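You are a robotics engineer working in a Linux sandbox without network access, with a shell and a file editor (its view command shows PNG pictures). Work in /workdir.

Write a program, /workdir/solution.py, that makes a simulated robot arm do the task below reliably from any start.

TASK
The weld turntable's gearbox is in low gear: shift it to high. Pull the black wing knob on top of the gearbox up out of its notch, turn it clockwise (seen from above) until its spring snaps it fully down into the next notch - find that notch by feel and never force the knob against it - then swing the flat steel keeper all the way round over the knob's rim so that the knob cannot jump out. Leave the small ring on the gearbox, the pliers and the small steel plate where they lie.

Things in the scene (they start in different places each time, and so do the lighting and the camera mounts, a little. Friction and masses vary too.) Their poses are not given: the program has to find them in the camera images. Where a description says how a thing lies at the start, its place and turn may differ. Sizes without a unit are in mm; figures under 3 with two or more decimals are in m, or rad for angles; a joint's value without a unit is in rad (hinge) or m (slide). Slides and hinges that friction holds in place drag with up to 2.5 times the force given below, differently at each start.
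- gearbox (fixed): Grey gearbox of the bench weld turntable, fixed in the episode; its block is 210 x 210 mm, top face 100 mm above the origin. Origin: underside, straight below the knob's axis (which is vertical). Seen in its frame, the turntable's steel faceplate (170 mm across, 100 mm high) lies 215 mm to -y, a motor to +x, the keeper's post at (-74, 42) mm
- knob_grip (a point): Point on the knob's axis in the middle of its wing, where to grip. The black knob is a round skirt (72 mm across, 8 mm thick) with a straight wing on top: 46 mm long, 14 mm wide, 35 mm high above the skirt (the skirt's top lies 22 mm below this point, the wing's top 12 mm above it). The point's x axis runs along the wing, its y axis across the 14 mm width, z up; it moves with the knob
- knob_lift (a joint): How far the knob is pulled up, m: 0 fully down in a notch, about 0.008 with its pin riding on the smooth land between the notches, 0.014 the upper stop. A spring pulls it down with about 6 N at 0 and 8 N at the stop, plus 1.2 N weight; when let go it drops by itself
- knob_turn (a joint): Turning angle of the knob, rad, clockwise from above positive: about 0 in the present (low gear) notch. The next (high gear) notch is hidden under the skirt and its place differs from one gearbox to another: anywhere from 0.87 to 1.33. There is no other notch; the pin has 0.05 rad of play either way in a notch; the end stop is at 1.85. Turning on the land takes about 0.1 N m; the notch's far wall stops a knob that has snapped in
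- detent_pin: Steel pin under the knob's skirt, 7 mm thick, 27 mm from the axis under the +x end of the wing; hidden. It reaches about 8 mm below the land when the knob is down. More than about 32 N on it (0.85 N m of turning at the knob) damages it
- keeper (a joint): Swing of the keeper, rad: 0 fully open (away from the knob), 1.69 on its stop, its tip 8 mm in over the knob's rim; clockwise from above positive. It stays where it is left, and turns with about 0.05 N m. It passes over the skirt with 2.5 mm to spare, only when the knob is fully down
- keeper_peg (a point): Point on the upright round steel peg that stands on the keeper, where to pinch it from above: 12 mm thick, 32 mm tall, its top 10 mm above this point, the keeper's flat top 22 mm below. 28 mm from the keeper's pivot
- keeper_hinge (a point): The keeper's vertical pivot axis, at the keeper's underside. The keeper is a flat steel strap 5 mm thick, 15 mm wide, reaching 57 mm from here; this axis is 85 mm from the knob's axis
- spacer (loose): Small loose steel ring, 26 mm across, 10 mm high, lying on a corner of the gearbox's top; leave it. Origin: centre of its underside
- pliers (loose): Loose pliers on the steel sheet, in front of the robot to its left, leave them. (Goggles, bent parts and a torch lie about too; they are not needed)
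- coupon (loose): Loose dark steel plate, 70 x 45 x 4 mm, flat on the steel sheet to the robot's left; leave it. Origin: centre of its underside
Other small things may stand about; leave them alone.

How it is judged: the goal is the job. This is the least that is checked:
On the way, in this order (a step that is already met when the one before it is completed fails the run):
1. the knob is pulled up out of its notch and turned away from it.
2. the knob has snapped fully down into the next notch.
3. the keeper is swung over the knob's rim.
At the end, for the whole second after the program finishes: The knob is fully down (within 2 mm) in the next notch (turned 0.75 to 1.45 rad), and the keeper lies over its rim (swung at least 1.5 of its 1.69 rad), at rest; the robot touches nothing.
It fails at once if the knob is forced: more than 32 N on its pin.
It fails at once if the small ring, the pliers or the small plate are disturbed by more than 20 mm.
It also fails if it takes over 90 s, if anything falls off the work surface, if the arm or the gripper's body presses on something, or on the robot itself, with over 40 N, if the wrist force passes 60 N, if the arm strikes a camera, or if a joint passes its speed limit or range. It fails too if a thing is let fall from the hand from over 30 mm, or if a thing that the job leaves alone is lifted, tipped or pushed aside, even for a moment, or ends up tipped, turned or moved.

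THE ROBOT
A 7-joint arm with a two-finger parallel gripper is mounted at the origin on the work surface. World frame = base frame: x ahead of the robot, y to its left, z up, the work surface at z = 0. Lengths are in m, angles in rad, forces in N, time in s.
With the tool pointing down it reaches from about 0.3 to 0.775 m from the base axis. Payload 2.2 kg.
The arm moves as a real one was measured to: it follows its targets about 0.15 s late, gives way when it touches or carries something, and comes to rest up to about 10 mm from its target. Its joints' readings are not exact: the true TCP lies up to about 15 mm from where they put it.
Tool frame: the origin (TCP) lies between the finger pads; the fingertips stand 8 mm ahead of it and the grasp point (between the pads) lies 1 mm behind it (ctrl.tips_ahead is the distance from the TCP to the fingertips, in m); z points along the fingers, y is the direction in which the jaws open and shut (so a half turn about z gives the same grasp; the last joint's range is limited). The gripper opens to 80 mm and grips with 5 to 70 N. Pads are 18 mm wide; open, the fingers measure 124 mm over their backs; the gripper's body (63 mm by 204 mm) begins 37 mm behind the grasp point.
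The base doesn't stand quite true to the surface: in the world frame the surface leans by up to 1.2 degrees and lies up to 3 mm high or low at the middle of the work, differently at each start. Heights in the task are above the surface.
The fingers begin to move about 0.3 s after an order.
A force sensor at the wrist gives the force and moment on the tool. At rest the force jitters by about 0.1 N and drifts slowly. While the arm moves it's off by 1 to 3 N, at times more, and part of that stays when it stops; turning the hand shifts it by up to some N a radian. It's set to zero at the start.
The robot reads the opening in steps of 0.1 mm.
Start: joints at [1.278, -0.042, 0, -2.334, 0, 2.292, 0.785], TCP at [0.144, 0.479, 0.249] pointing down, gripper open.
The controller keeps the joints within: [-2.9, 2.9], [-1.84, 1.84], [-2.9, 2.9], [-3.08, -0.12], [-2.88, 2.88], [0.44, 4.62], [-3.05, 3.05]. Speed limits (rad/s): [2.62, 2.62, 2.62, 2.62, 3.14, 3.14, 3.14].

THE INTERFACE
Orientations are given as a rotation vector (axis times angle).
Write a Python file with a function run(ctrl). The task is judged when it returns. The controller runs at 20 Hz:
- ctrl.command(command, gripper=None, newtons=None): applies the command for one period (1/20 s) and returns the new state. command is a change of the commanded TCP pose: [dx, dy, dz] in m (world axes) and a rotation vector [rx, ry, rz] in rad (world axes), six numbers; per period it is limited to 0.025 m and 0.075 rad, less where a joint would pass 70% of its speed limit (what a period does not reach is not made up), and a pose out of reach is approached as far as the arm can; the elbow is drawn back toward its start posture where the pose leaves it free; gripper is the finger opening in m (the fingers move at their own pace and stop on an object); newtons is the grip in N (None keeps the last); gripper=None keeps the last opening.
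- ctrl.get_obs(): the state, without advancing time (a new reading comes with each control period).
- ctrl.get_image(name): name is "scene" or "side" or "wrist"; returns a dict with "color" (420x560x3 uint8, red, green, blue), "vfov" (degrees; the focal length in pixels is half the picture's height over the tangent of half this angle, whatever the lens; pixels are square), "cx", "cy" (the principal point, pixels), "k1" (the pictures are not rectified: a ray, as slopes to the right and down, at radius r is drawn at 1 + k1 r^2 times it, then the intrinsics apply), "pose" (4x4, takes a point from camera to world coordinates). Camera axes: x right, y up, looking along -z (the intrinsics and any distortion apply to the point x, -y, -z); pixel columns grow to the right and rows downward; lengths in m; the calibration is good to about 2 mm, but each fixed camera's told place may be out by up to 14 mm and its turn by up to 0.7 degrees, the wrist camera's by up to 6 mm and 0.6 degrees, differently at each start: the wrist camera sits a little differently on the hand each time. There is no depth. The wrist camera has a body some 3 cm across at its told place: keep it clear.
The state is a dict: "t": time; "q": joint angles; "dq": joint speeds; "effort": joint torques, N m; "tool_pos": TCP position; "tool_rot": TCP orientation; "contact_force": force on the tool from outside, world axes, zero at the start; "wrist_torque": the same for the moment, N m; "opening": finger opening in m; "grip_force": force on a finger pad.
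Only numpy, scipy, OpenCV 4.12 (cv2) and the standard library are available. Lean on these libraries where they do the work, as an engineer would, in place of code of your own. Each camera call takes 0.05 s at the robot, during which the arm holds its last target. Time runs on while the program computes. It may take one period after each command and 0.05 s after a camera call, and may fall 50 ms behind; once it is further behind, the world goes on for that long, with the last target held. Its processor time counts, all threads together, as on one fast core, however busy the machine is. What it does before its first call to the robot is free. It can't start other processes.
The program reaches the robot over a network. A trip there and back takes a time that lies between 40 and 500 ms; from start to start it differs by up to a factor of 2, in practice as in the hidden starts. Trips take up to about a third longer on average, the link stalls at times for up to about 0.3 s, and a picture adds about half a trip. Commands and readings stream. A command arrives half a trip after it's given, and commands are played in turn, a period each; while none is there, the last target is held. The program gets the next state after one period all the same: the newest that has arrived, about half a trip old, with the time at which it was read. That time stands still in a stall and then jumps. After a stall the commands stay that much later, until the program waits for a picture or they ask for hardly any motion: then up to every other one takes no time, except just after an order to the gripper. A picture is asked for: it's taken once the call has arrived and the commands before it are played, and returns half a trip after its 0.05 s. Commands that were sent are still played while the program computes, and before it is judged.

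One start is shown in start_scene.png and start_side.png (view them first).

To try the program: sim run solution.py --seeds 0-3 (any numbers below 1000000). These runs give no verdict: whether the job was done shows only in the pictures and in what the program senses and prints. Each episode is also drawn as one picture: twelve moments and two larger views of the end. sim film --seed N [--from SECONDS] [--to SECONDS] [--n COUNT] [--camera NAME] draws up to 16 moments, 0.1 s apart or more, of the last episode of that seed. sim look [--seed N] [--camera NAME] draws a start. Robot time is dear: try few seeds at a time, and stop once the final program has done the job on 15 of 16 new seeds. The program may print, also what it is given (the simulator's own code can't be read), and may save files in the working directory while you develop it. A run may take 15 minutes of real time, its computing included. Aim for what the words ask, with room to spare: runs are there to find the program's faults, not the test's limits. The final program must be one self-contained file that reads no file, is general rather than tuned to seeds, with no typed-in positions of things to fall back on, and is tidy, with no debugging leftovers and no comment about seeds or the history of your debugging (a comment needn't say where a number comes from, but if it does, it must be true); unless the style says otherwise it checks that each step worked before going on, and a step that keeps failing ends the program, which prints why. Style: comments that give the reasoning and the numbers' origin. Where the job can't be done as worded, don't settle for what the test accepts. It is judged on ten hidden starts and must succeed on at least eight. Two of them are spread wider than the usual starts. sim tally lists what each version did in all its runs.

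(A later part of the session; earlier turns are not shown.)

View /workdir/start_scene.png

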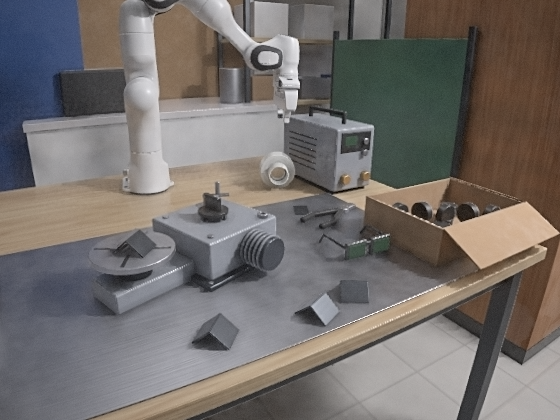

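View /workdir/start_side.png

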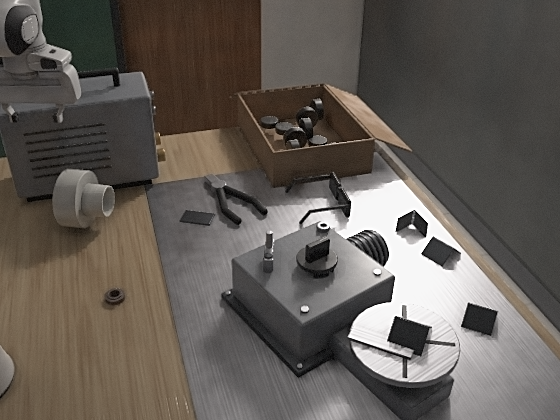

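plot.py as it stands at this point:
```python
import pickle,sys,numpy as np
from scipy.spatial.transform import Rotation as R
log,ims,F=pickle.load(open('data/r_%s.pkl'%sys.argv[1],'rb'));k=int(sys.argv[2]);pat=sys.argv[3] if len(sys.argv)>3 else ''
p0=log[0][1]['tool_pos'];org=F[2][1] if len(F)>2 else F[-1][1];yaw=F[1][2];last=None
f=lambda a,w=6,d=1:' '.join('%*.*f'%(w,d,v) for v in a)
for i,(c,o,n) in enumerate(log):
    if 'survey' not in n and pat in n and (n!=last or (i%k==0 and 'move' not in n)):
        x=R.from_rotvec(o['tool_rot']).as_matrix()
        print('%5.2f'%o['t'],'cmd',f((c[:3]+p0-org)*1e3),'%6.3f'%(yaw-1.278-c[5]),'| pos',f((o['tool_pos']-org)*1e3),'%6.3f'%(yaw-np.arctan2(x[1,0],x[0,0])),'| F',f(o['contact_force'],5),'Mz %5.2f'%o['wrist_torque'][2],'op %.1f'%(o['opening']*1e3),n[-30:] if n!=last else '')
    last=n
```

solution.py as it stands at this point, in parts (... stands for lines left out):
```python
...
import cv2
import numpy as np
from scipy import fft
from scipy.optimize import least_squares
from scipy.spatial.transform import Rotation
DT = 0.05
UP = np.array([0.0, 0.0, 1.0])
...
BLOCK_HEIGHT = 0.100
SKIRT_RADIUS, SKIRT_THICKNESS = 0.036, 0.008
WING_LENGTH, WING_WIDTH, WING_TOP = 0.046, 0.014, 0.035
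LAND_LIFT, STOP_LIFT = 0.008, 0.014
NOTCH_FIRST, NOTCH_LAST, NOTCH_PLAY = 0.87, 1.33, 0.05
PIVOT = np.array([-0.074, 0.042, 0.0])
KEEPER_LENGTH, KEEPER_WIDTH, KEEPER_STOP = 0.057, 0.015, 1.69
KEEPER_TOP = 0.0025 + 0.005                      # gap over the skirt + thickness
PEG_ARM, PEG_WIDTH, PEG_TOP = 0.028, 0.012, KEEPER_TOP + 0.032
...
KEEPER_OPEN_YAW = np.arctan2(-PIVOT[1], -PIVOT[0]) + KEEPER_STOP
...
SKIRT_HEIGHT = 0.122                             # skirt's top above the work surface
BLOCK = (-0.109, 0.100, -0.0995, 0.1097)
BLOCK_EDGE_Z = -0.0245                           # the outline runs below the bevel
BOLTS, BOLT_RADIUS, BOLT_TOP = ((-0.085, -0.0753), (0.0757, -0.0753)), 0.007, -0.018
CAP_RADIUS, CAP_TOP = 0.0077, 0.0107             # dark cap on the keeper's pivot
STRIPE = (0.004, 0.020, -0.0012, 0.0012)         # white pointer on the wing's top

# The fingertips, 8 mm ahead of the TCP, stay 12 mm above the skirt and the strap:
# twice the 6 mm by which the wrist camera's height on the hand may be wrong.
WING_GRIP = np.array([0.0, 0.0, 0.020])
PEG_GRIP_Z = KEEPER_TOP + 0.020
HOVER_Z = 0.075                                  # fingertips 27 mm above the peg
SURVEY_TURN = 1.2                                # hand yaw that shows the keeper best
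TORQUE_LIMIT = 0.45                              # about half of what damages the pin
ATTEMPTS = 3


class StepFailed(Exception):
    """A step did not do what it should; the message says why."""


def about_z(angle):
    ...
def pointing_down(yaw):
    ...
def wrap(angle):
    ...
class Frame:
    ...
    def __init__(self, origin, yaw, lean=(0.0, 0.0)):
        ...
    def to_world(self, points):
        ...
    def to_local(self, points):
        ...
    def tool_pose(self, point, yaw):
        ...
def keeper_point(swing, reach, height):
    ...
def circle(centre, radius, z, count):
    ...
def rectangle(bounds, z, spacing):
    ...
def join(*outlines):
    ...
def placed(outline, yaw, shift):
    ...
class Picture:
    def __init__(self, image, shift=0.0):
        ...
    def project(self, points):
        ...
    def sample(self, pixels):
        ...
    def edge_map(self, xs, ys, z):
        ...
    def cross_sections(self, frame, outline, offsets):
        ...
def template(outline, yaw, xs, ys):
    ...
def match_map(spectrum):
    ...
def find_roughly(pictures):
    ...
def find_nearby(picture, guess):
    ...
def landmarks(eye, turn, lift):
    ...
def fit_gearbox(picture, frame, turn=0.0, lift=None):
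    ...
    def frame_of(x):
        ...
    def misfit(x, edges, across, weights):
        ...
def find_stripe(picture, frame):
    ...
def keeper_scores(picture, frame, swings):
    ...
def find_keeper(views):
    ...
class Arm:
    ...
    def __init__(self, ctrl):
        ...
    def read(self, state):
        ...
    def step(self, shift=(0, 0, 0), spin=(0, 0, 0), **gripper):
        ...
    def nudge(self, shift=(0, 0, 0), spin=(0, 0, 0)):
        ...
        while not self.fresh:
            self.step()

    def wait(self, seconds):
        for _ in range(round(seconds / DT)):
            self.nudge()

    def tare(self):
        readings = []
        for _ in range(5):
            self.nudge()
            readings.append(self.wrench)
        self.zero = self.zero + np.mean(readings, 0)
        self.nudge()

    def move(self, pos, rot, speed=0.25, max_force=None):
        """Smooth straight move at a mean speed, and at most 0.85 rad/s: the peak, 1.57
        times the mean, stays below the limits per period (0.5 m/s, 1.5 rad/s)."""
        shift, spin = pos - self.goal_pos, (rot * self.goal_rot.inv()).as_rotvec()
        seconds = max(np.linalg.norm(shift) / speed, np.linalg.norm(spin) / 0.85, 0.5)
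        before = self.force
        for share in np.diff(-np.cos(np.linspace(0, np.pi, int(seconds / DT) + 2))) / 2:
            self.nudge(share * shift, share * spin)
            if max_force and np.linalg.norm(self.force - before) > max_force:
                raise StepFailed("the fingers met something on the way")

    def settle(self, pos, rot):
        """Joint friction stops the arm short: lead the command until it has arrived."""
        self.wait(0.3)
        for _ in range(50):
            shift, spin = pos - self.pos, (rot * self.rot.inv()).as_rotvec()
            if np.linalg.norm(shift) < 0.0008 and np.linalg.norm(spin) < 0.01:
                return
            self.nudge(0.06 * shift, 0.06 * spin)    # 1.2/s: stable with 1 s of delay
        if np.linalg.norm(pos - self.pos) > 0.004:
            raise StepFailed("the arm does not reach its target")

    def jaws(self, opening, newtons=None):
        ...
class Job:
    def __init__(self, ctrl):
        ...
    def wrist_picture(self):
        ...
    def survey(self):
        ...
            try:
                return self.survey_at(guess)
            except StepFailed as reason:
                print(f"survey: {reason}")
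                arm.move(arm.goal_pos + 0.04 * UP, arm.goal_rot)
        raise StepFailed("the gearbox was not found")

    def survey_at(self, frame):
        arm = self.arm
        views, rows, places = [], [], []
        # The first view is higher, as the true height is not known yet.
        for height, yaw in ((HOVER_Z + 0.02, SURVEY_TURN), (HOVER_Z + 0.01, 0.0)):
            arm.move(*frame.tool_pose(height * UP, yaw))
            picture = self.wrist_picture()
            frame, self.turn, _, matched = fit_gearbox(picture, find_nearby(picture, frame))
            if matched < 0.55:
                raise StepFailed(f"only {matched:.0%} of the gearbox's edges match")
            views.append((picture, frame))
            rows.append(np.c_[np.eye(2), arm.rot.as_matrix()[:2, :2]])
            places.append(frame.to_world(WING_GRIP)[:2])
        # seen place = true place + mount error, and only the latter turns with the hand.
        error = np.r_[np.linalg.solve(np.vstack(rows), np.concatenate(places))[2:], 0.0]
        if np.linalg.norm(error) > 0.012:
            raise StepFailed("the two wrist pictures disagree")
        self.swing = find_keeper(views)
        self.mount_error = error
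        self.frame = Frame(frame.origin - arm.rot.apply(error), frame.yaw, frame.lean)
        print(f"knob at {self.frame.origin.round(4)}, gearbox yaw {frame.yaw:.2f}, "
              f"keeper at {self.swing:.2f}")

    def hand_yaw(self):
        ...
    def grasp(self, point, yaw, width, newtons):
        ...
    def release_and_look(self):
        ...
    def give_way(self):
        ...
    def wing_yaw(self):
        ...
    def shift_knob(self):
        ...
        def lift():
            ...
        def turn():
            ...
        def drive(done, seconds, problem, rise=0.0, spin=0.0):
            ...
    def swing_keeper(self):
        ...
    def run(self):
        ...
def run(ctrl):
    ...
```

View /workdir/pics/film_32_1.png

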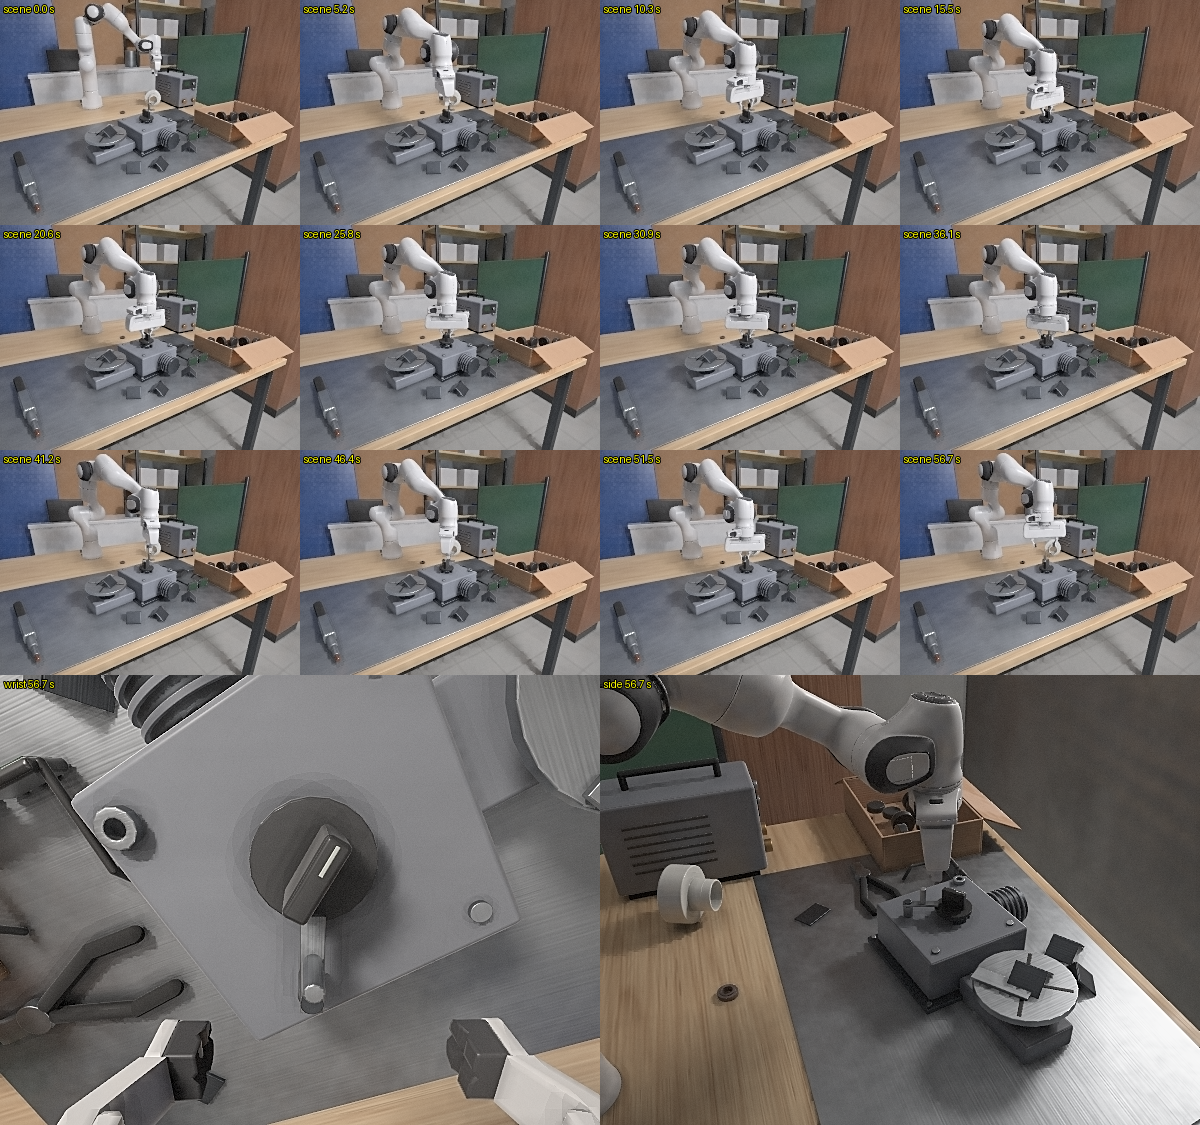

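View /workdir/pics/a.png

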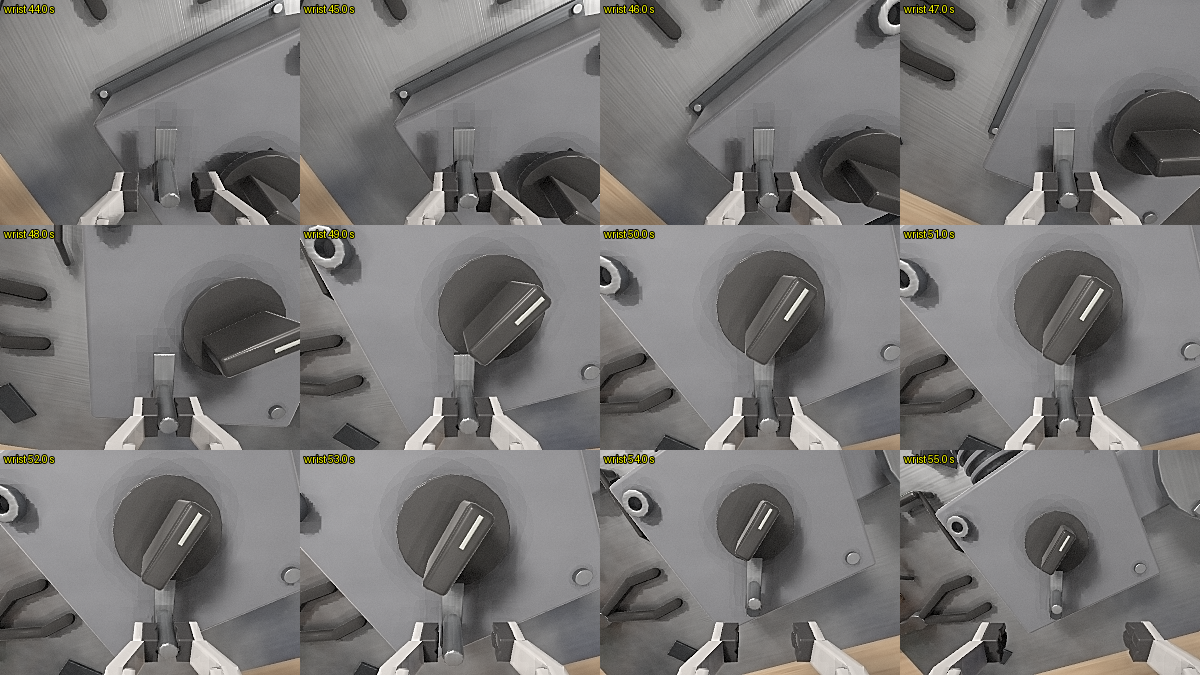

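```bash
cd /workdir; python3 - <<'E'
s=open('solution.py').read()
a=s.index("    def survey_at(self");
s=s[:a]+'''    def survey_at(self, guess):
        arm, frame = self.arm, guess
        views, rows, places = [], [], []
        # Between the views the hand only turns, so the joint readings' error stays the
        # same. It keeps 15 mm higher than later, as that error is not known yet.
        for yaw in (SURVEY_YAW, 0.0):
            arm.move(*guess.tool_pose((HOVER_Z + 0.015) * UP, yaw))
            picture = self.wrist_picture()
            frame, self.turn, _, matched = fit_gearbox(picture, find_nearby(picture, frame))
            if matched < LEAST_MATCH:
                raise StepFailed(f"only {matched:.0%} of the gearbox's edges match")
            views.append((picture, frame))
            rows.append(np.c_[np.eye(2), arm.rot.as_matrix()[:2, :2]])
            places.append(frame.to_world(WING_GRIP)[:2])
        # seen place = true place + mount error, and only the latter turns with the hand.
        error = np.r_[np.linalg.solve(np.vstack(rows), np.concatenate(places))[2:], 0.0]
        if np.linalg.norm(error) > 0.013:        # well over what 6 mm and 0.6 degrees explain
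            raise StepFailed("the two wrist pictures disagree")
        self.swing = find_keeper(views)
        self.mount_error = error
        self.frame = Frame(frame.origin - arm.rot.apply(error), frame.yaw, frame.lean)
        print(f"knob at {self.frame.origin.round(3)}, gearbox yaw {frame.yaw:.2f}, "
              f"keeper at {self.swing:.2f}")

    def hand_yaw(self):
        x_axis = (self.frame.rot.inv() * self.arm.rot).apply([1.0, 0.0, 0.0])
        return np.arctan2(x_axis[1], x_axis[0])

    def grasp(self, point, yaw, width, newtons):
        """Come down around an upright part and grip it; force readings start at zero."""
        arm, frame = self.arm, self.frame
        arm.step(gripper=CLEAR_OPENING, newtons=newtons)
        arm.move(*frame.tool_pose([*point[:2], HOVER_Z], yaw))
        arm.jaws(CLEAR_OPENING)
        arm.move(*frame.tool_pose(point, yaw), speed=0.04, max_force=BUMP_FORCE)
        arm.settle(*frame.tool_pose(point, yaw))
        arm.tare()
        arm.jaws(0.0)
        if abs(arm.opening - width) > 0.003:
            raise StepFailed(f"gripped {arm.opening * 1000:.1f} mm, not {width * 1000:.0f} mm")

    def release(self):
        arm, frame = self.arm, self.frame
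        place, yaw = frame.to_local(arm.pos)[:2], self.hand_yaw()
        arm.jaws(CLEAR_OPENING)
        arm.move(*frame.tool_pose([*place, HOVER_Z], yaw), speed=0.08)

    def inspect(self, with_keeper):
        """Measure the gearbox, the knob and, if asked, the keeper anew; if a view is
        poor, try from another side."""
        arm = self.arm
        place = self.frame.to_local(arm.pos)[:2] / 2         # between the hand and the knob
        arm.step(gripper=0.08)                               # fingers out of the view
        for yaw in (self.hand_yaw(), SURVEY_YAW / 3, SURVEY_YAW):
            arm.move(*self.frame.tool_pose([*place, HOVER_Z + 0.025], yaw))
            picture = self.wrist_picture()
            frame, turn, lift, matched = fit_gearbox(picture, self.frame,
                                                     *find_stripe(picture, self.frame))
            try:
                if matched < LEAST_MATCH:
                    raise StepFailed(f"only {matched:.0%} of the gearbox's edges match")
                if with_keeper:
                    self.swing = find_keeper([(picture, frame)])
            except StepFailed as reason:
                print(f"inspection: {reason}")
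                continue
            self.frame, self.turn, self.lift = frame, turn, lift
            return
        raise StepFailed("the wrist camera cannot confirm the gearbox's state")

    def give_way(self):
        """Level step that eases side loads beyond the force sensor's 2 N or so of error.
        The arm was measured to yield 1.5 mm per N, so 0.8 mm/s per N is a calm loop."""
        side = self.arm.force * [1, 1, 0]
        size = np.linalg.norm(side)
        return DT * min(0.0008 * max(size - 2.0, 0.0), 0.008) * side / max(size, 1.0)

    def wing_yaw(self):
        """Of the two grasps half a turn apart, the one with room for the whole turn.
        Pointing down, joint 7 is about bearing + 0.785 - yaw, and it ends at 3.05."""
        bearing = np.arctan2(self.frame.origin[1], self.frame.origin[0])
        last_joint = wrap(bearing - self.frame.yaw) + 0.785 + NOTCH_LAST + NOTCH_PLAY
        return 0.0 if last_joint < 2.95 else np.pi

    def drive_knob(self, done, seconds, problem, rise=0.0, spin=0.0):
        """Raise the gripped knob (m/s) or turn it clockwise (rad/s) until done()."""
        arm, up = self.arm, self.frame.up
        for _ in range(round(seconds / DT)):
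            if abs(arm.twist) > TORQUE_LIMIT:
                arm.step(spin=np.sign(arm.twist) * 0.04 * up)        # yield at once
                raise StepFailed("the knob resists turning")
            if done():
                return
            arm.nudge(self.give_way() + rise * DT * up, -spin * DT * up)
        raise StepFailed(problem)

    def shift_knob(self):
        arm, drive = self.arm, self.drive_knob
        wing_yaw = self.wing_yaw()
        if abs(wrap(wing_yaw - self.turn - self.hand_yaw())) > 2:
            # Make the half turn anticlockwise, where joint 7 has room.
            arm.move(*self.frame.tool_pose(HOVER_Z * UP, np.pi / 2))
        self.grasp(WING_GRIP + self.lift * UP, wing_yaw - self.turn, WING_WIDTH, 40)
        bottom = arm.pos[2] - self.lift

        def lift():
            return arm.pos[2] - bottom

        def turn():
            return wrap(wing_yaw - self.hand_yaw())

        # The soft arm needs some 20 mm of command before the spring yields, so go by the
        # measured lift. The delay carries it on to between the land and the upper stop.
        stuck = "the knob does not come up"
        drive(lambda: lift() > LAND_LIFT, 4.5, stuck, rise=0.011)
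        arm.wait(0.5)
        drive(lambda: lift() > LAND_LIFT + 0.003 or arm.force[2] < -14, 2.5, stuck, rise=0.004)

        # Turn gently until past the notch's play, which proves that the pin is out.
        drive(lambda: turn() > 2 * NOTCH_PLAY, 5, "the knob stays in its notch", spin=CREEP)
        # The pin, 3.5 mm in radius on a 27 mm arm, starts to sink 0.13 before a notch's
        # play begins, so at 0.69 at the earliest. These stop near 0.6, delay included.
        drive(lambda: turn() < 0.7, 8, "the knob does not turn back", spin=-0.22)
        drive(lambda: turn() > 0.5, 4, "the knob does not turn", spin=0.22)
        arm.wait(0.5)

        # Set the pin down until the land takes part of the spring's 8 N. The hand keeps
        # the rest, so the pin slides lightly over the notch's lip.
        hanging = arm.mean_wrench()[2]
        drive(lambda: arm.force[2] > hanging + 2.5 and lift() < LAND_LIFT + 0.003, 5,
              "the pin does not meet the land", rise=-0.008)
        arm.wait(0.4)
        riding, land = arm.mean_wrench()[2], lift()

        # Over the notch the spring draws the hand down or, if the arm's friction holds,
        # hangs on it. Either shows about 0.1 rad before the far wall.
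        def sinking():
            return lift() < land - 0.0015 or (arm.force[2] < riding - 3 and lift() < land - 0.0003)

        drive(lambda: sinking() or turn() > NOTCH_LAST + 2 * NOTCH_PLAY, 16,
              "the knob does not turn on the land", spin=CREEP)
        if turn() > NOTCH_LAST + 2 * NOTCH_PLAY:
            raise StepFailed("no notch was felt")
        felt = turn()
        print(f"felt the notch at {felt:.2f}")
        # A little further takes the pin off the lip; on release the spring does the rest.
        drive(lambda: turn() > felt + 0.02 or lift() < land - 0.004, 2,
              "the knob does not enter the notch", spin=CREEP)

    def swing_keeper(self):
        arm, frame = self.arm, self.frame
        self.grasp(keeper_point(self.swing, PEG_ARM, PEG_GRIP_Z), KEEPER_OPEN_YAW - self.swing,
                   PEG_WIDTH, 20)

        def directions(swing):
            """Along the strap, and the way its peg travels."""
            return (frame.rot * about_z(KEEPER_OPEN_YAW - swing)).apply([[1, 0, 0], [0, -1, 0]])

        def resistance(onward):
            """Moment about the pivot with which the keeper holds the hand back."""
            return arm.twist - PEG_ARM * arm.force @ onward

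        # The hand turns with the keeper, so that the peg does not twist between the pads.
        advance = 0.4 * DT
        for swing in np.arange(self.swing + advance / 2, KEEPER_STOP, advance):
            outward, onward = directions(swing)
            if resistance(onward) > 2 * KEEPER_STOP_MOMENT:
                raise StepFailed("the keeper is blocked")
            arm.nudge(PEG_ARM * advance * onward + (self.give_way() @ outward) * outward,
                      -advance * frame.up)

        # The soft arm trails its command: push on, up to 28 mm, until the stop is felt.
        outward, onward = directions(KEEPER_STOP)
        arm.wait(0.4)
        for _ in range(70):
            if resistance(onward) > KEEPER_STOP_MOMENT:
                break
            arm.nudge(0.0004 * onward + (self.give_way() @ outward) * outward)
        else:
            raise StepFailed("the keeper's stop was not felt")
        # Ease off, so that the hand does not spring on release, but never pull back.
        arm.wait(0.3)
        for _ in range(50):
            if -arm.force @ onward < 5:
                break
            arm.nudge(-0.0003 * onward + (self.give_way() @ outward) * outward)

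    def in_high_gear(self):
        slack = 2 * NOTCH_PLAY                   # the play, and as much for the camera
        return NOTCH_FIRST - slack < self.turn < NOTCH_LAST + slack and self.lift < 0.002

    def locked(self):
        return self.swing > KEEPER_STOP - 0.08

    def attempt(self, name, action, succeeded, with_keeper):
        """Do a step, let go, and have the camera confirm it; repeat it if need be."""
        for _ in range(ATTEMPTS):
            try:
                action()
            except StepFailed as reason:
                print(f"{name}: {reason}")
            self.release()
            self.inspect(with_keeper)
            print(f"{name}: knob turned {self.turn:.2f}, {self.lift * 1000:.1f} mm up, "
                  f"keeper at {self.swing:.2f}")
            if succeeded():
                return
        raise StepFailed(f"{name} failed {ATTEMPTS} times")

    def run(self):
        self.survey()
        self.attempt("shifting", self.shift_knob, self.in_high_gear, with_keeper=False)
        self.attempt("locking", self.swing_keeper, self.locked, with_keeper=True)
        if not self.in_high_gear():
            raise StepFailed("the knob no longer looks seated in the high gear notch")
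        print("done: high gear, keeper closed")


def run(ctrl):
    try:
        Job(ctrl).run()
    except StepFailed as reason:
        print(f"stopped: {reason}")
'''
def rep(a,b):
    global s
    assert s.count(a)==1,a; s=s.replace(a,b)
rep('''SURVEY_TURN = 1.2                                # hand yaw that shows the keeper best
TORQUE_LIMIT = 0.45                              # about half of what damages the pin
''','''CLEAR_OPENING = 0.044                            # 15 mm free on each side of the wing
SURVEY_YAW = 1.2                                 # hand yaw that shows the open keeper well
LEAST_MATCH = 0.5                                # good fits match about 0.8 of the edges
CREEP = 0.07                                     # rad/s: under 0.1 rad in a second's delay
TORQUE_LIMIT = 0.4                               # under half of the 0.85 N m that damage the pin
KEEPER_STOP_MOMENT = 0.25                        # twice the keeper's worst drag, 2.5 x 0.05 N m
BUMP_FORCE = 8                                   # well above the force sensor's 3 N of error
''')
rep('''    def tare(self):
        readings = []
        for _ in range(5):
            self.nudge()
            readings.append(self.wrench)
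        self.zero = self.zero + np.mean(readings, 0)
''','''    def mean_wrench(self):
        readings = []
        for _ in range(5):
            self.nudge()
            readings.append(self.wrench)
        return np.mean(readings, 0)

    def tare(self):
        self.zero = self.zero + self.mean_wrench()
''')
rep('''        self.wait(0.3)
        for _ in range(50):
''','''        before = self.force
        self.wait(0.3)
        for _ in range(50):
            if np.linalg.norm(self.force - before) > BUMP_FORCE:
                raise StepFailed("the fingers met something on the way")
''')
open('solution.py','w').write(s)
E
cat >> wrap.txt <<'E'
        L=s.log;K=[o for c,o,n in L if 'drive' in n]
        if K:
            i=max(j for j,l in enumerate(L) if 'drive' in l[2]);K+=[l[1] for l in L[i:i+16]]
            m=np.array([o['wrist_torque'][2] for o in K]);print('Mz %.2f..%.2f maxlift %.1f'%(m.min(),m.max(),1e3*(max(o['tool_pos'][2] for o in K)-K[0]['tool_pos'][2])),'origins',np.round([1e3*(f[1]-_J[0]) for f in _F[2:]],1).tolist(),'mount',(_J[1]*1e3).round(1))
_sv=Job.survey;_J=[]
def _s(self): _sv(self);_J.extend([self.frame.origin,self.mount_error])
Job.survey=_s
E
cat solution.py wrap.txt > dev.py; sim run dev.py --seeds 5,6,9,11
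```

```text
seed 5: ran (53.45 s, 0.96 s of it while the program computed)
  peaks (forces smoothed over 0.04 s; joint_speed as a share of its limit): {'wrist_N': 12.84, 'joint_speed': 0.4}
  printed:
    knob at [0.582 0.08  0.125], gearbox yaw -0.29, keeper at 0.15
    felt the notch at 1.13
    shifting: knob turned 1.17, -0.9 mm up, keeper at 0.15
    locking: knob turned 1.17, -0.1 mm up, keeper at 1.67
    done: high gear, keeper closed
    log 1422485 match [0.84, 0.81, 0.78, 0.77]
    Mz -0.09..0.05 maxlift 11.7 origins [[0.4, -0.6, 0.2], [0.5, -0.4, 0.2]] mount [2.6 2.4 0. ]
seed 6: ran (52.88 s, 1.0 s of it while the program computed)
  peaks (forces smoothed over 0.04 s; joint_speed as a share of its limit): {'wrist_N': 11.25, 'joint_speed': 0.4}
  printed:
    knob at [ 0.693 -0.065  0.135], gearbox yaw -0.41, keeper at -0.01
    felt the notch at 0.86
    shifting: knob turned 0.91, -1.9 mm up, keeper at -0.01
    locking: knob turned 0.91, -1.0 mm up, keeper at 1.68
    done: high gear, keeper closed
    log 1422504 match [0.56, 0.51, 0.84, 0.78]
    Mz -0.03..0.11 maxlift 12.9 origins [[0.1, -1.2, 1.7], [0.8, -0.9, 1.4]] mount [-1.7  2.6  0. ]
seed 9: ran (56.82 s, 1.16 s of it while the program computed)
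  peaks (forces smoothed over 0.04 s; joint_speed as a share of its limit): {'wrist_N': 14.25, 'joint_speed': 0.4}
  printed:
    knob at [0.655 0.062 0.132], gearbox yaw 0.53, keeper at 0.12
    felt the notch at 1.20
    shifting: knob turned 1.23, -1.2 mm up, keeper at 0.12
    locking: knob turned 1.25, -1.0 mm up, keeper at 1.67
    done: high gear, keeper closed
    log 1420913 match [0.8, 0.8, 0.75, 0.75]
    Mz -0.07..0.08 maxlift 12.9 origins [[0.8, -1.1, 0.5], [0.7, -0.5, 0.2]] mount [-1.   3.5  0. ]
seed 11: ran (54.02 s, 1.58 s of it while the program computed)
  peaks (forces smoothed over 0.04 s; joint_speed as a share of its limit): {'wrist_N': 13.22, 'joint_speed': 0.4}
  printed:
    knob at [ 0.535 -0.039  0.126], gearbox yaw -0.35, keeper at 0.26
    felt the notch at 1.01
    shifting: knob turned 1.04, -1.3 mm up, keeper at 0.26
    locking: knob turned 1.05, -0.1 mm up, keeper at 1.67
    done: high gear, keeper closed
    log 1401780 match [0.82, 0.88, 0.85, 0.83]
    Mz -0.05..0.07 maxlift 12.3 origins [[-0.0, -0.2, 0.5], [0.5, -0.1, 0.3]] mount [-6.2  2.8  0. ]
seed 5 drawn, picture: /workdir/pics/film_36_5.png
seed 6 drawn, picture: /workdir/pics/film_36_6.png
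seed 9 drawn, picture: /workdir/pics/film_36_9.png
seed 11 drawn, picture: /workdir/pics/film_36_11.png
4 run
```

```bash
cd /workdir; cat > off.py <<'E'
import pickle,glob,time,sys
from solution import *
np.set_printoptions(precision=3,suppress=True,linewidth=200)
I=[]
for f in sorted(glob.glob('data/r_*')):
    log,ims,F=pickle.load(open(f,'rb'));g=find_roughly([Picture(i[1]) for i in ims[:2]])[0];V=[]
    for n,im,o in ims[2:4]:
        p=Picture(im);g0=find_nearby(p,g);t=time.process_time();g,tu,li,m=fit_gearbox(p,g0);t=time.process_time()-t;g2,_,_,m2=fit_gearbox(p,g);V.append((p,g))
        print(f[7:14],(g0.origin-g.origin)*1e3,'%.3f'%(g0.yaw-g.yaw),g.lean,'turn %.3f m %.2f -> %.2f'%(tu,m,m2),(g2.origin-g.origin)*1e3,'%.2fs'%t)
        if sys.argv[1] in f:
            c=cv2.resize(im['color'][...,::-1],None,fx=1.5,fy=1.5)
            for u in p.project(g.to_world(landmarks(g.to_local(p.eye),tu,0)[0][0])):cv2.circle(c,tuple(np.rint(u*1.5+.25).astype(int)),1,(0,0,255),-1)
            I.append(c)
    sw=np.arange(-.1,1.79,.015);s=np.mean([keeper_scores(*v,sw) for v in V],0);print('   keeper %.2f best %.2f med %.2f next %.2f'%(sw[s.argmax()],s.max(),np.median(s),s[abs(sw-sw[s.argmax()])>.12].max()))
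cv2.imwrite('pics/a.png',np.hstack(I))
E
python3 off.py 1422504; python3 plot.py 1422504 5 drive | tail -42;python3 plot.py 1422504 5 release/jaws;  python3 plot.py 1420913 7 swing_keeper | tail -32
```

View /workdir/pics/a.png

```text
1401780 [ 0.762  1.014 -0.447] 0.002 [-0.029 -0.021] turn 0.007 m 0.82 -> 0.84 [-0.029 -0.006 -0.026] 0.13s
1401780 [-1.145  0.126 -4.339] -0.002 [-0.029 -0.015] turn -0.003 m 0.88 -> 0.88 [-0.01  -0.037 -0.007] 0.22s
   keeper 0.26 best 0.66 med 0.37 next 0.44
1420913 [-2.114  0.714  1.802] 0.017 [-0.02  -0.003] turn 0.007 m 0.80 -> 0.80 [-0.028 -0.016  0.01 ] 0.25s
1420913 [0.724 1.081 1.9  ] -0.022 [-0.025 -0.007] turn -0.000 m 0.80 -> 0.81 [ 0.007  0.013 -0.016] 0.19s
   keeper 0.12 best 0.64 med 0.27 next 0.40
1422485 [0.704 1.015 0.644] -0.007 [ 0.004 -0.011] turn 0.006 m 0.84 -> 0.84 [-0.008 -0.019 -0.015] 0.12s
1422485 [-0.366 -0.416 -3.092] -0.002 [ 0.004 -0.012] turn -0.003 m 0.81 -> 0.81 [-0.02  -0.005 -0.029] 0.19s
   keeper 0.15 best 0.65 med 0.35 next 0.45
1422504 [ 0.033  0.288 -1.676] 0.013 [-0.018  0.013] turn -0.001 m 0.56 -> 0.80 [0.123 0.104 0.9  ] 0.06s
1422504 [-0.882 -1.324 -1.092] 0.000 [-0.018  0.006] turn -0.005 m 0.51 -> 0.80 [ 0.49  -0.418  1.122] 0.05s
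   keeper -0.01 best 0.69 med 0.36 next 0.46
1425644 [-0.442 -1.788 -0.842] -0.007 [-0.024  0.003] turn 0.018 m 0.80 -> 0.81 [0.035 0.045 0.088] 0.10s
1425644 [-0.496  0.219  2.506] 0.020 [-0.017  0.005] turn 0.001 m 0.76 -> 0.75 [-0.029 -0.012 -0.056] 0.19s
   keeper 0.05 best 0.60 med 0.34 next 0.42
18.62 cmd    1.2    0.2   47.7  0.066 | pos    0.2    2.0   30.7  0.028 | F  -3.2  -0.5  -9.0 Mz  0.06 op 13.8 
18.88 cmd    0.9    0.2   47.7  0.084 | pos    0.2    2.0   30.7  0.046 | F  -3.6  -0.8  -9.2 Mz  0.06 op 13.8 
19.12 cmd    0.6    0.2   47.7  0.101 | pos    0.2    2.0   30.7  0.062 | F  -3.2  -0.8  -8.6 Mz  0.05 op 13.8 
19.38 cmd    0.3    0.3   47.7  0.119 | pos    0.2    2.0   30.7  0.080 | F  -3.1  -0.5  -9.0 Mz  0.06 op 13.8 
19.62 cmd    0.1    0.3   47.7  0.136 | pos    0.2    2.0   30.7  0.098 | F  -2.9  -0.5  -8.6 Mz  0.05 op 13.8 
19.72 cmd    0.0    0.3   47.7  0.151 | pos    0.2    2.0   30.7  0.104 | F  -2.9  -0.5  -8.4 Mz  0.06 op 13.8 empt/shift_knob:551/drive_knob
19.88 cmd   -0.1    0.3   47.7  0.184 | pos    0.2    2.0   30.7  0.116 | F  -3.0  -0.6  -8.9 Mz  0.07 op 13.8 
20.12 cmd   -0.3    0.4   47.7  0.239 | pos    0.1    2.0   30.7  0.143 | F  -3.0  -0.6  -8.8 Mz  0.05 op 13.8 
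20.37 cmd   -0.4    0.4   47.7  0.261 | pos    0.1    2.0   30.8  0.194 | F  -3.1  -0.2  -9.3 Mz  0.05 op 13.8 
20.62 cmd   -0.6    0.4   47.7  0.316 | pos    0.1    2.0   30.8  0.224 | F  -3.1  -0.5  -9.0 Mz  0.07 op 13.8 
20.88 cmd   -0.8    0.4   47.7  0.371 | pos    0.1    2.0   30.8  0.251 | F  -2.7  -0.6  -8.8 Mz  0.05 op 13.8 
21.12 cmd   -1.0    0.4   47.7  0.426 | pos    0.1    2.0   30.8  0.294 | F  -2.4  -0.9  -8.8 Mz  0.07 op 13.8 
21.37 cmd   -1.1    0.5   47.7  0.481 | pos    0.1    2.0   30.8  0.348 | F  -2.2  -0.2  -9.0 Mz  0.05 op 13.8 
21.63 cmd   -1.1    0.5   47.7  0.536 | pos    0.0    2.0   30.8  0.406 | F  -2.1  -0.5  -8.9 Mz  0.05 op 13.8 
21.86 cmd   -1.2    0.5   47.7  0.591 | pos    0.0    2.1   30.9  0.455 | F  -1.9   0.1  -8.5 Mz  0.05 op 13.8 
22.88 cmd   -1.2    0.5   47.3  0.635 | pos    0.0    2.3   31.0  0.619 | F  -1.7  -0.1  -9.1 Mz  0.04 op 13.8 empt/shift_knob:557/drive_knob
23.12 cmd   -1.2    0.5   45.3  0.635 | pos    0.0    2.3   31.0  0.620 | F  -1.6  -0.1  -9.4 Mz  0.05 op 13.8 
23.38 cmd   -1.2    0.4   43.3  0.635 | pos    0.0    2.3   31.0  0.621 | F  -1.5  -0.2  -9.0 Mz  0.04 op 13.8 
23.62 cmd   -1.2    0.4   41.3  0.635 | pos   -0.1    2.3   30.9  0.622 | F  -0.3  -0.5  -9.1 Mz  0.05 op 13.8 
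23.88 cmd   -1.3    0.4   39.3  0.635 | pos   -0.2    2.3   30.7  0.623 | F   1.2  -0.3  -9.1 Mz  0.05 op 13.8 
24.12 cmd   -1.2    0.3   37.3  0.635 | pos   -0.3    2.3   30.6  0.623 | F   2.9  -0.7  -9.1 Mz  0.07 op 13.8 
24.38 cmd   -1.0    0.3   35.3  0.635 | pos   -0.4    2.3   30.5  0.624 | F   4.5  -0.8  -9.1 Mz  0.07 op 13.8 
24.62 cmd   -0.4    0.3   33.3  0.635 | pos   -0.5    2.3   29.9  0.624 | F   5.8  -0.8  -8.9 Mz  0.08 op 13.8 
24.88 cmd    0.3    0.2   31.3  0.635 | pos   -0.5    2.4   28.2  0.625 | F   5.5  -1.3  -8.6 Mz  0.08 op 13.8 
25.77 cmd    0.9    0.1   29.7  0.638 | pos   -0.5    2.4   26.9  0.626 | F   3.9  -1.3  -3.9 Mz  0.06 op 13.8 empt/shift_knob:567/drive_knob
25.86 cmd    1.1    0.1   29.7  0.645 | pos   -0.5    2.4   26.9  0.626 | F   3.8  -1.1  -3.9 Mz  0.07 op 13.8 
26.12 cmd    1.4    0.1   29.7  0.659 | pos   -0.5    2.4   26.9  0.629 | F   3.8  -1.3  -3.6 Mz  0.09 op 13.8 
26.37 cmd    1.7    0.0   29.7  0.677 | pos   -0.5    2.4   26.9  0.642 | F   3.9  -1.1  -4.1 Mz  0.09 op 13.8 
26.62 cmd    2.1   -0.0   29.7  0.694 | pos   -0.5    2.4   26.9  0.658 | F   3.8  -1.0  -3.5 Mz  0.09 op 13.8 
26.88 cmd    2.4   -0.0   29.7  0.712 | pos   -0.5    2.4   26.9  0.675 | F   4.0  -1.4  -3.8 Mz  0.09 op 13.8 
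27.12 cmd    2.8   -0.1   29.7  0.729 | pos   -0.5    2.4   26.9  0.692 | F   4.0  -1.2  -4.1 Mz  0.11 op 13.8 
27.38 cmd    3.1   -0.1   29.7  0.747 | pos   -0.4    2.4   26.9  0.710 | F   3.2  -1.4  -4.0 Mz  0.08 op 13.8 
27.62 cmd    3.4   -0.1   29.7  0.764 | pos   -0.4    2.4   26.9  0.727 | F   3.6  -1.1  -4.2 Mz  0.09 op 13.8 
27.88 cmd    3.7   -0.2   29.7  0.782 | pos   -0.4    2.4   26.9  0.744 | F   2.9  -1.2  -4.3 Mz  0.10 op 13.8 
28.12 cmd    3.9   -0.2   29.7  0.799 | pos   -0.4    2.4   26.9  0.761 | F   2.5  -0.8  -4.0 Mz  0.08 op 13.8 
28.38 cmd    4.0   -0.2   29.7  0.817 | pos   -0.4    2.4   26.8  0.779 | F   2.7  -1.3  -3.8 Mz  0.06 op 13.8 
28.62 cmd    4.1   -0.2   29.7  0.834 | pos   -0.4    2.4   26.6  0.797 | F   2.4  -1.3  -4.5 Mz  0.05 op 13.8 
28.88 cmd    4.1   -0.2   29.7  0.852 | pos   -0.4    2.4   26.4  0.816 | F   2.1  -1.4  -4.6 Mz  0.02 op 13.8 
29.13 cmd    4.1   -0.2   29.7  0.869 | pos   -0.3    2.4   26.0  0.835 | F   2.0  -1.4  -4.9 Mz  0.02 op 13.8 
29.36 cmd    4.1   -0.2   29.7  0.887 | pos   -0.3    2.4   25.6  0.851 | F   2.4  -1.1  -5.4 Mz -0.01 op 13.8 
29.52 cmd    4.2   -0.2   29.7  0.897 | pos   -0.3    2.4   25.2  0.862 | F   2.1  -1.5  -5.0 Mz -0.02 op 13.8 empt/shift_knob:574/drive_knob
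29.62 cmd    4.2   -0.3   29.7  0.904 | pos   -0.3    2.4   24.9  0.869 | F   2.7  -1.8  -6.2 Mz -0.03 op 13.8 
29.82 cmd    4.3   -0.3   29.7  0.915 | pos   -0.3    2.4   23.8  0.884 | F   2.9  -2.0  -7.4 Mz  0.02 op 13.8 attempt/release/jaws
29.88 cmd    4.3   -0.3   29.7  0.915 | pos   -0.2    2.4   23.4  0.888 | F   2.8  -1.3  -7.7 Mz  0.04 op 13.8 
30.12 cmd    4.3   -0.3   29.7  0.915 | pos   -0.2    2.4   22.3  0.901 | F   2.4  -1.7  -7.9 Mz  0.05 op 13.8 
30.38 cmd    4.3   -0.3   29.7  0.915 | pos    1.8    2.3   24.6  0.905 | F  -0.7  -1.3   0.2 Mz  0.04 op 20.8 
30.61 cmd    4.3   -0.3   29.7  0.915 | pos    4.0    2.2   27.2  0.906 | F  -0.3  -0.6   0.2 Mz  0.03 op 42.1 
47.93 cmd  -38.4   46.7   24.5  0.502 | pos  -35.7   50.9   25.2  0.493 | F   5.1   1.6   3.1 Mz  0.11 op 11.5 attempt/release/jaws
48.25 cmd  -38.4   46.7   24.5  0.502 | pos  -35.6   50.9   25.3  0.493 | F   3.5   0.9   3.3 Mz  0.09 op 11.5 
48.50 cmd  -38.4   46.7   24.5  0.502 | pos  -35.6   51.0   25.2  0.493 | F   2.9   0.8   3.5 Mz  0.09 op 11.5 
48.75 cmd  -38.4   46.7   24.5  0.502 | pos  -37.2   49.3   23.6  0.495 | F  -0.1  -0.1  -0.2 Mz  0.02 op 21.6 
49.00 cmd  -38.4   46.7   24.5  0.502 | pos  -37.9   48.5   22.9  0.496 | F   0.2  -0.5  -0.2 Mz  0.03 op 43.0 
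42.97 cmd  -83.0   26.7   23.4 -1.065 | pos  -85.8   26.7   25.7 -1.051 | F   0.1  -0.0  -0.1 Mz  0.00 op 44.0 pt/swing_keeper:579/grasp/jaws
43.12 cmd  -83.0   26.7   23.4 -1.065 | pos  -85.7   26.6   25.7 -1.052 | F  -0.1  -0.1  -0.3 Mz -0.01 op 44.0 
43.48 cmd  -83.0   26.7   23.4 -1.065 | pos  -85.7   26.4   25.7 -1.053 | F  -0.3  -0.2  -0.4 Mz -0.00 op 41.2 
43.82 cmd  -83.0   26.7   23.4 -1.065 | pos  -85.6   26.3   25.7 -1.054 | F   0.1   0.3   0.4 Mz -0.02 op 11.6 
44.05 cmd  -82.5   26.7   23.5 -1.045 | pos  -85.6   26.3   25.6 -1.054 | F  -0.1   0.0   0.7 Mz -0.01 op 11.6 attempt/swing_keeper:596
44.17 cmd  -81.3   26.6   23.5 -1.005 | pos  -85.6   26.3   25.6 -1.055 | F  -0.2   0.0   0.8 Mz -0.01 op 11.6 
44.52 cmd  -77.4   26.2   23.5 -0.865 | pos  -85.3   26.2   25.7 -1.027 | F   0.4  -0.1   0.3 Mz  0.11 op 11.6 
44.88 cmd  -73.7   25.2   23.6 -0.725 | pos  -82.4   26.1   25.7 -0.901 | F   0.5   0.5   0.1 Mz  0.12 op 11.6 
45.23 cmd  -70.0   23.7   23.7 -0.586 | pos  -79.1   25.4   25.7 -0.760 | F  -0.5   0.3   0.7 Mz  0.09 op 11.6 
45.58 cmd  -66.7   21.7   23.8 -0.446 | pos  -75.8   24.2   25.7 -0.620 | F  -1.9   1.4   0.4 Mz  0.06 op 11.6 
45.90 cmd  -63.6   19.2   23.9 -0.306 | pos  -72.9   22.6   25.7 -0.489 | F  -1.9   1.6   1.1 Mz  0.04 op 11.6 
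46.27 cmd  -61.0   16.3   24.1 -0.166 | pos  -69.8   20.3   25.7 -0.338 | F  -3.9   1.8   1.8 Mz  0.02 op 11.6 
46.62 cmd  -59.0   13.0   24.2 -0.026 | pos  -67.4   17.8   25.7 -0.198 | F  -3.2   1.4   1.4 Mz  0.01 op 11.6 
46.98 cmd  -57.4    9.3   24.3  0.114 | pos  -65.4   15.0   25.7 -0.058 | F  -3.5   1.7   1.4 Mz  0.01 op 11.6 
47.31 cmd  -56.5    5.5   24.5  0.254 | pos  -63.9   12.1   25.8  0.076 | F  -3.4   1.8   1.5 Mz  0.01 op 11.6 
47.67 cmd  -56.1    1.6   24.6  0.394 | pos  -62.7    8.8   25.8  0.222 | F  -4.1   2.7   1.6 Mz  0.01 op 11.6 
47.97 cmd  -56.2   -1.2   24.7  0.494 | pos  -62.2    6.0   25.8  0.339 | F  -2.6   3.2   1.4 Mz  0.02 op 11.6 attempt/swing_keeper:601/wait
48.02 cmd  -56.2   -1.2   24.7  0.494 | pos  -62.1    5.5   25.8  0.359 | F  -2.7   3.4   1.3 Mz  0.02 op 11.6 
48.38 cmd  -56.3   -1.6   24.7  0.494 | pos  -61.9    3.1   25.8  0.466 | F  -3.3   2.0   0.5 Mz  0.02 op 11.6 attempt/swing_keeper:605
48.73 cmd  -56.5   -4.4   24.8  0.494 | pos  -61.9    3.0   25.8  0.476 | F  -3.0   1.7   1.0 Mz  0.04 op 11.6 
49.08 cmd  -56.9   -7.2   24.9  0.494 | pos  -61.9    2.4   25.8  0.479 | F  -3.2   4.3   0.6 Mz -0.02 op 11.6 
49.42 cmd  -57.4  -10.0   25.0  0.494 | pos  -61.8    2.0   25.7  0.481 | F  -4.5   6.2   2.4 Mz -0.06 op 11.6 
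49.77 cmd  -58.4  -12.8   25.0  0.494 | pos  -61.8    1.9   25.6  0.482 | F  -5.4   7.6   4.2 Mz -0.03 op 11.6 
50.12 cmd  -59.5  -15.6   25.1  0.494 | pos  -61.8    1.8   25.5  0.484 | F  -6.0   9.1   5.9 Mz -0.02 op 11.6 
50.33 cmd  -60.0  -16.9   25.1  0.494 | pos  -61.7    1.7   25.5  0.484 | F  -6.1  10.3   5.9 Mz -0.02 op 11.6 attempt/swing_keeper:609/wait
50.47 cmd  -60.0  -16.9   25.1  0.494 | pos  -61.8    1.6   25.5  0.485 | F  -6.1  11.1   5.8 Mz -0.01 op 11.6 
50.62 cmd  -60.2  -16.6   25.1  0.494 | pos  -61.8    1.6   25.5  0.485 | F  -5.8  11.3   5.8 Mz -0.01 op 11.6 attempt/swing_keeper:613
50.83 cmd  -60.9  -15.4   25.1  0.494 | pos  -61.8    1.6   25.5  0.486 | F  -5.7  11.6   5.9 Mz -0.00 op 11.6 
51.15 cmd  -62.2  -13.3   25.0  0.494 | pos  -61.8    1.7   25.5  0.486 | F  -5.3   9.8   5.7 Mz -0.01 op 11.6 
51.52 cmd  -63.3  -11.2   24.9  0.494 | pos  -61.8    1.8   25.5  0.486 | F  -5.0   7.9   5.9 Mz -0.01 op 11.6 
51.86 cmd  -64.3   -9.1   24.8  0.494 | pos  -61.8    1.9   25.5  0.487 | F  -4.7   6.6   5.8 Mz -0.02 op 11.6 
52.21 cmd  -65.2   -7.1   24.8  0.494 | pos  -61.9    2.0   25.5  0.487 | F  -4.0   5.1   5.8 Mz -0.02 op 11.6
```

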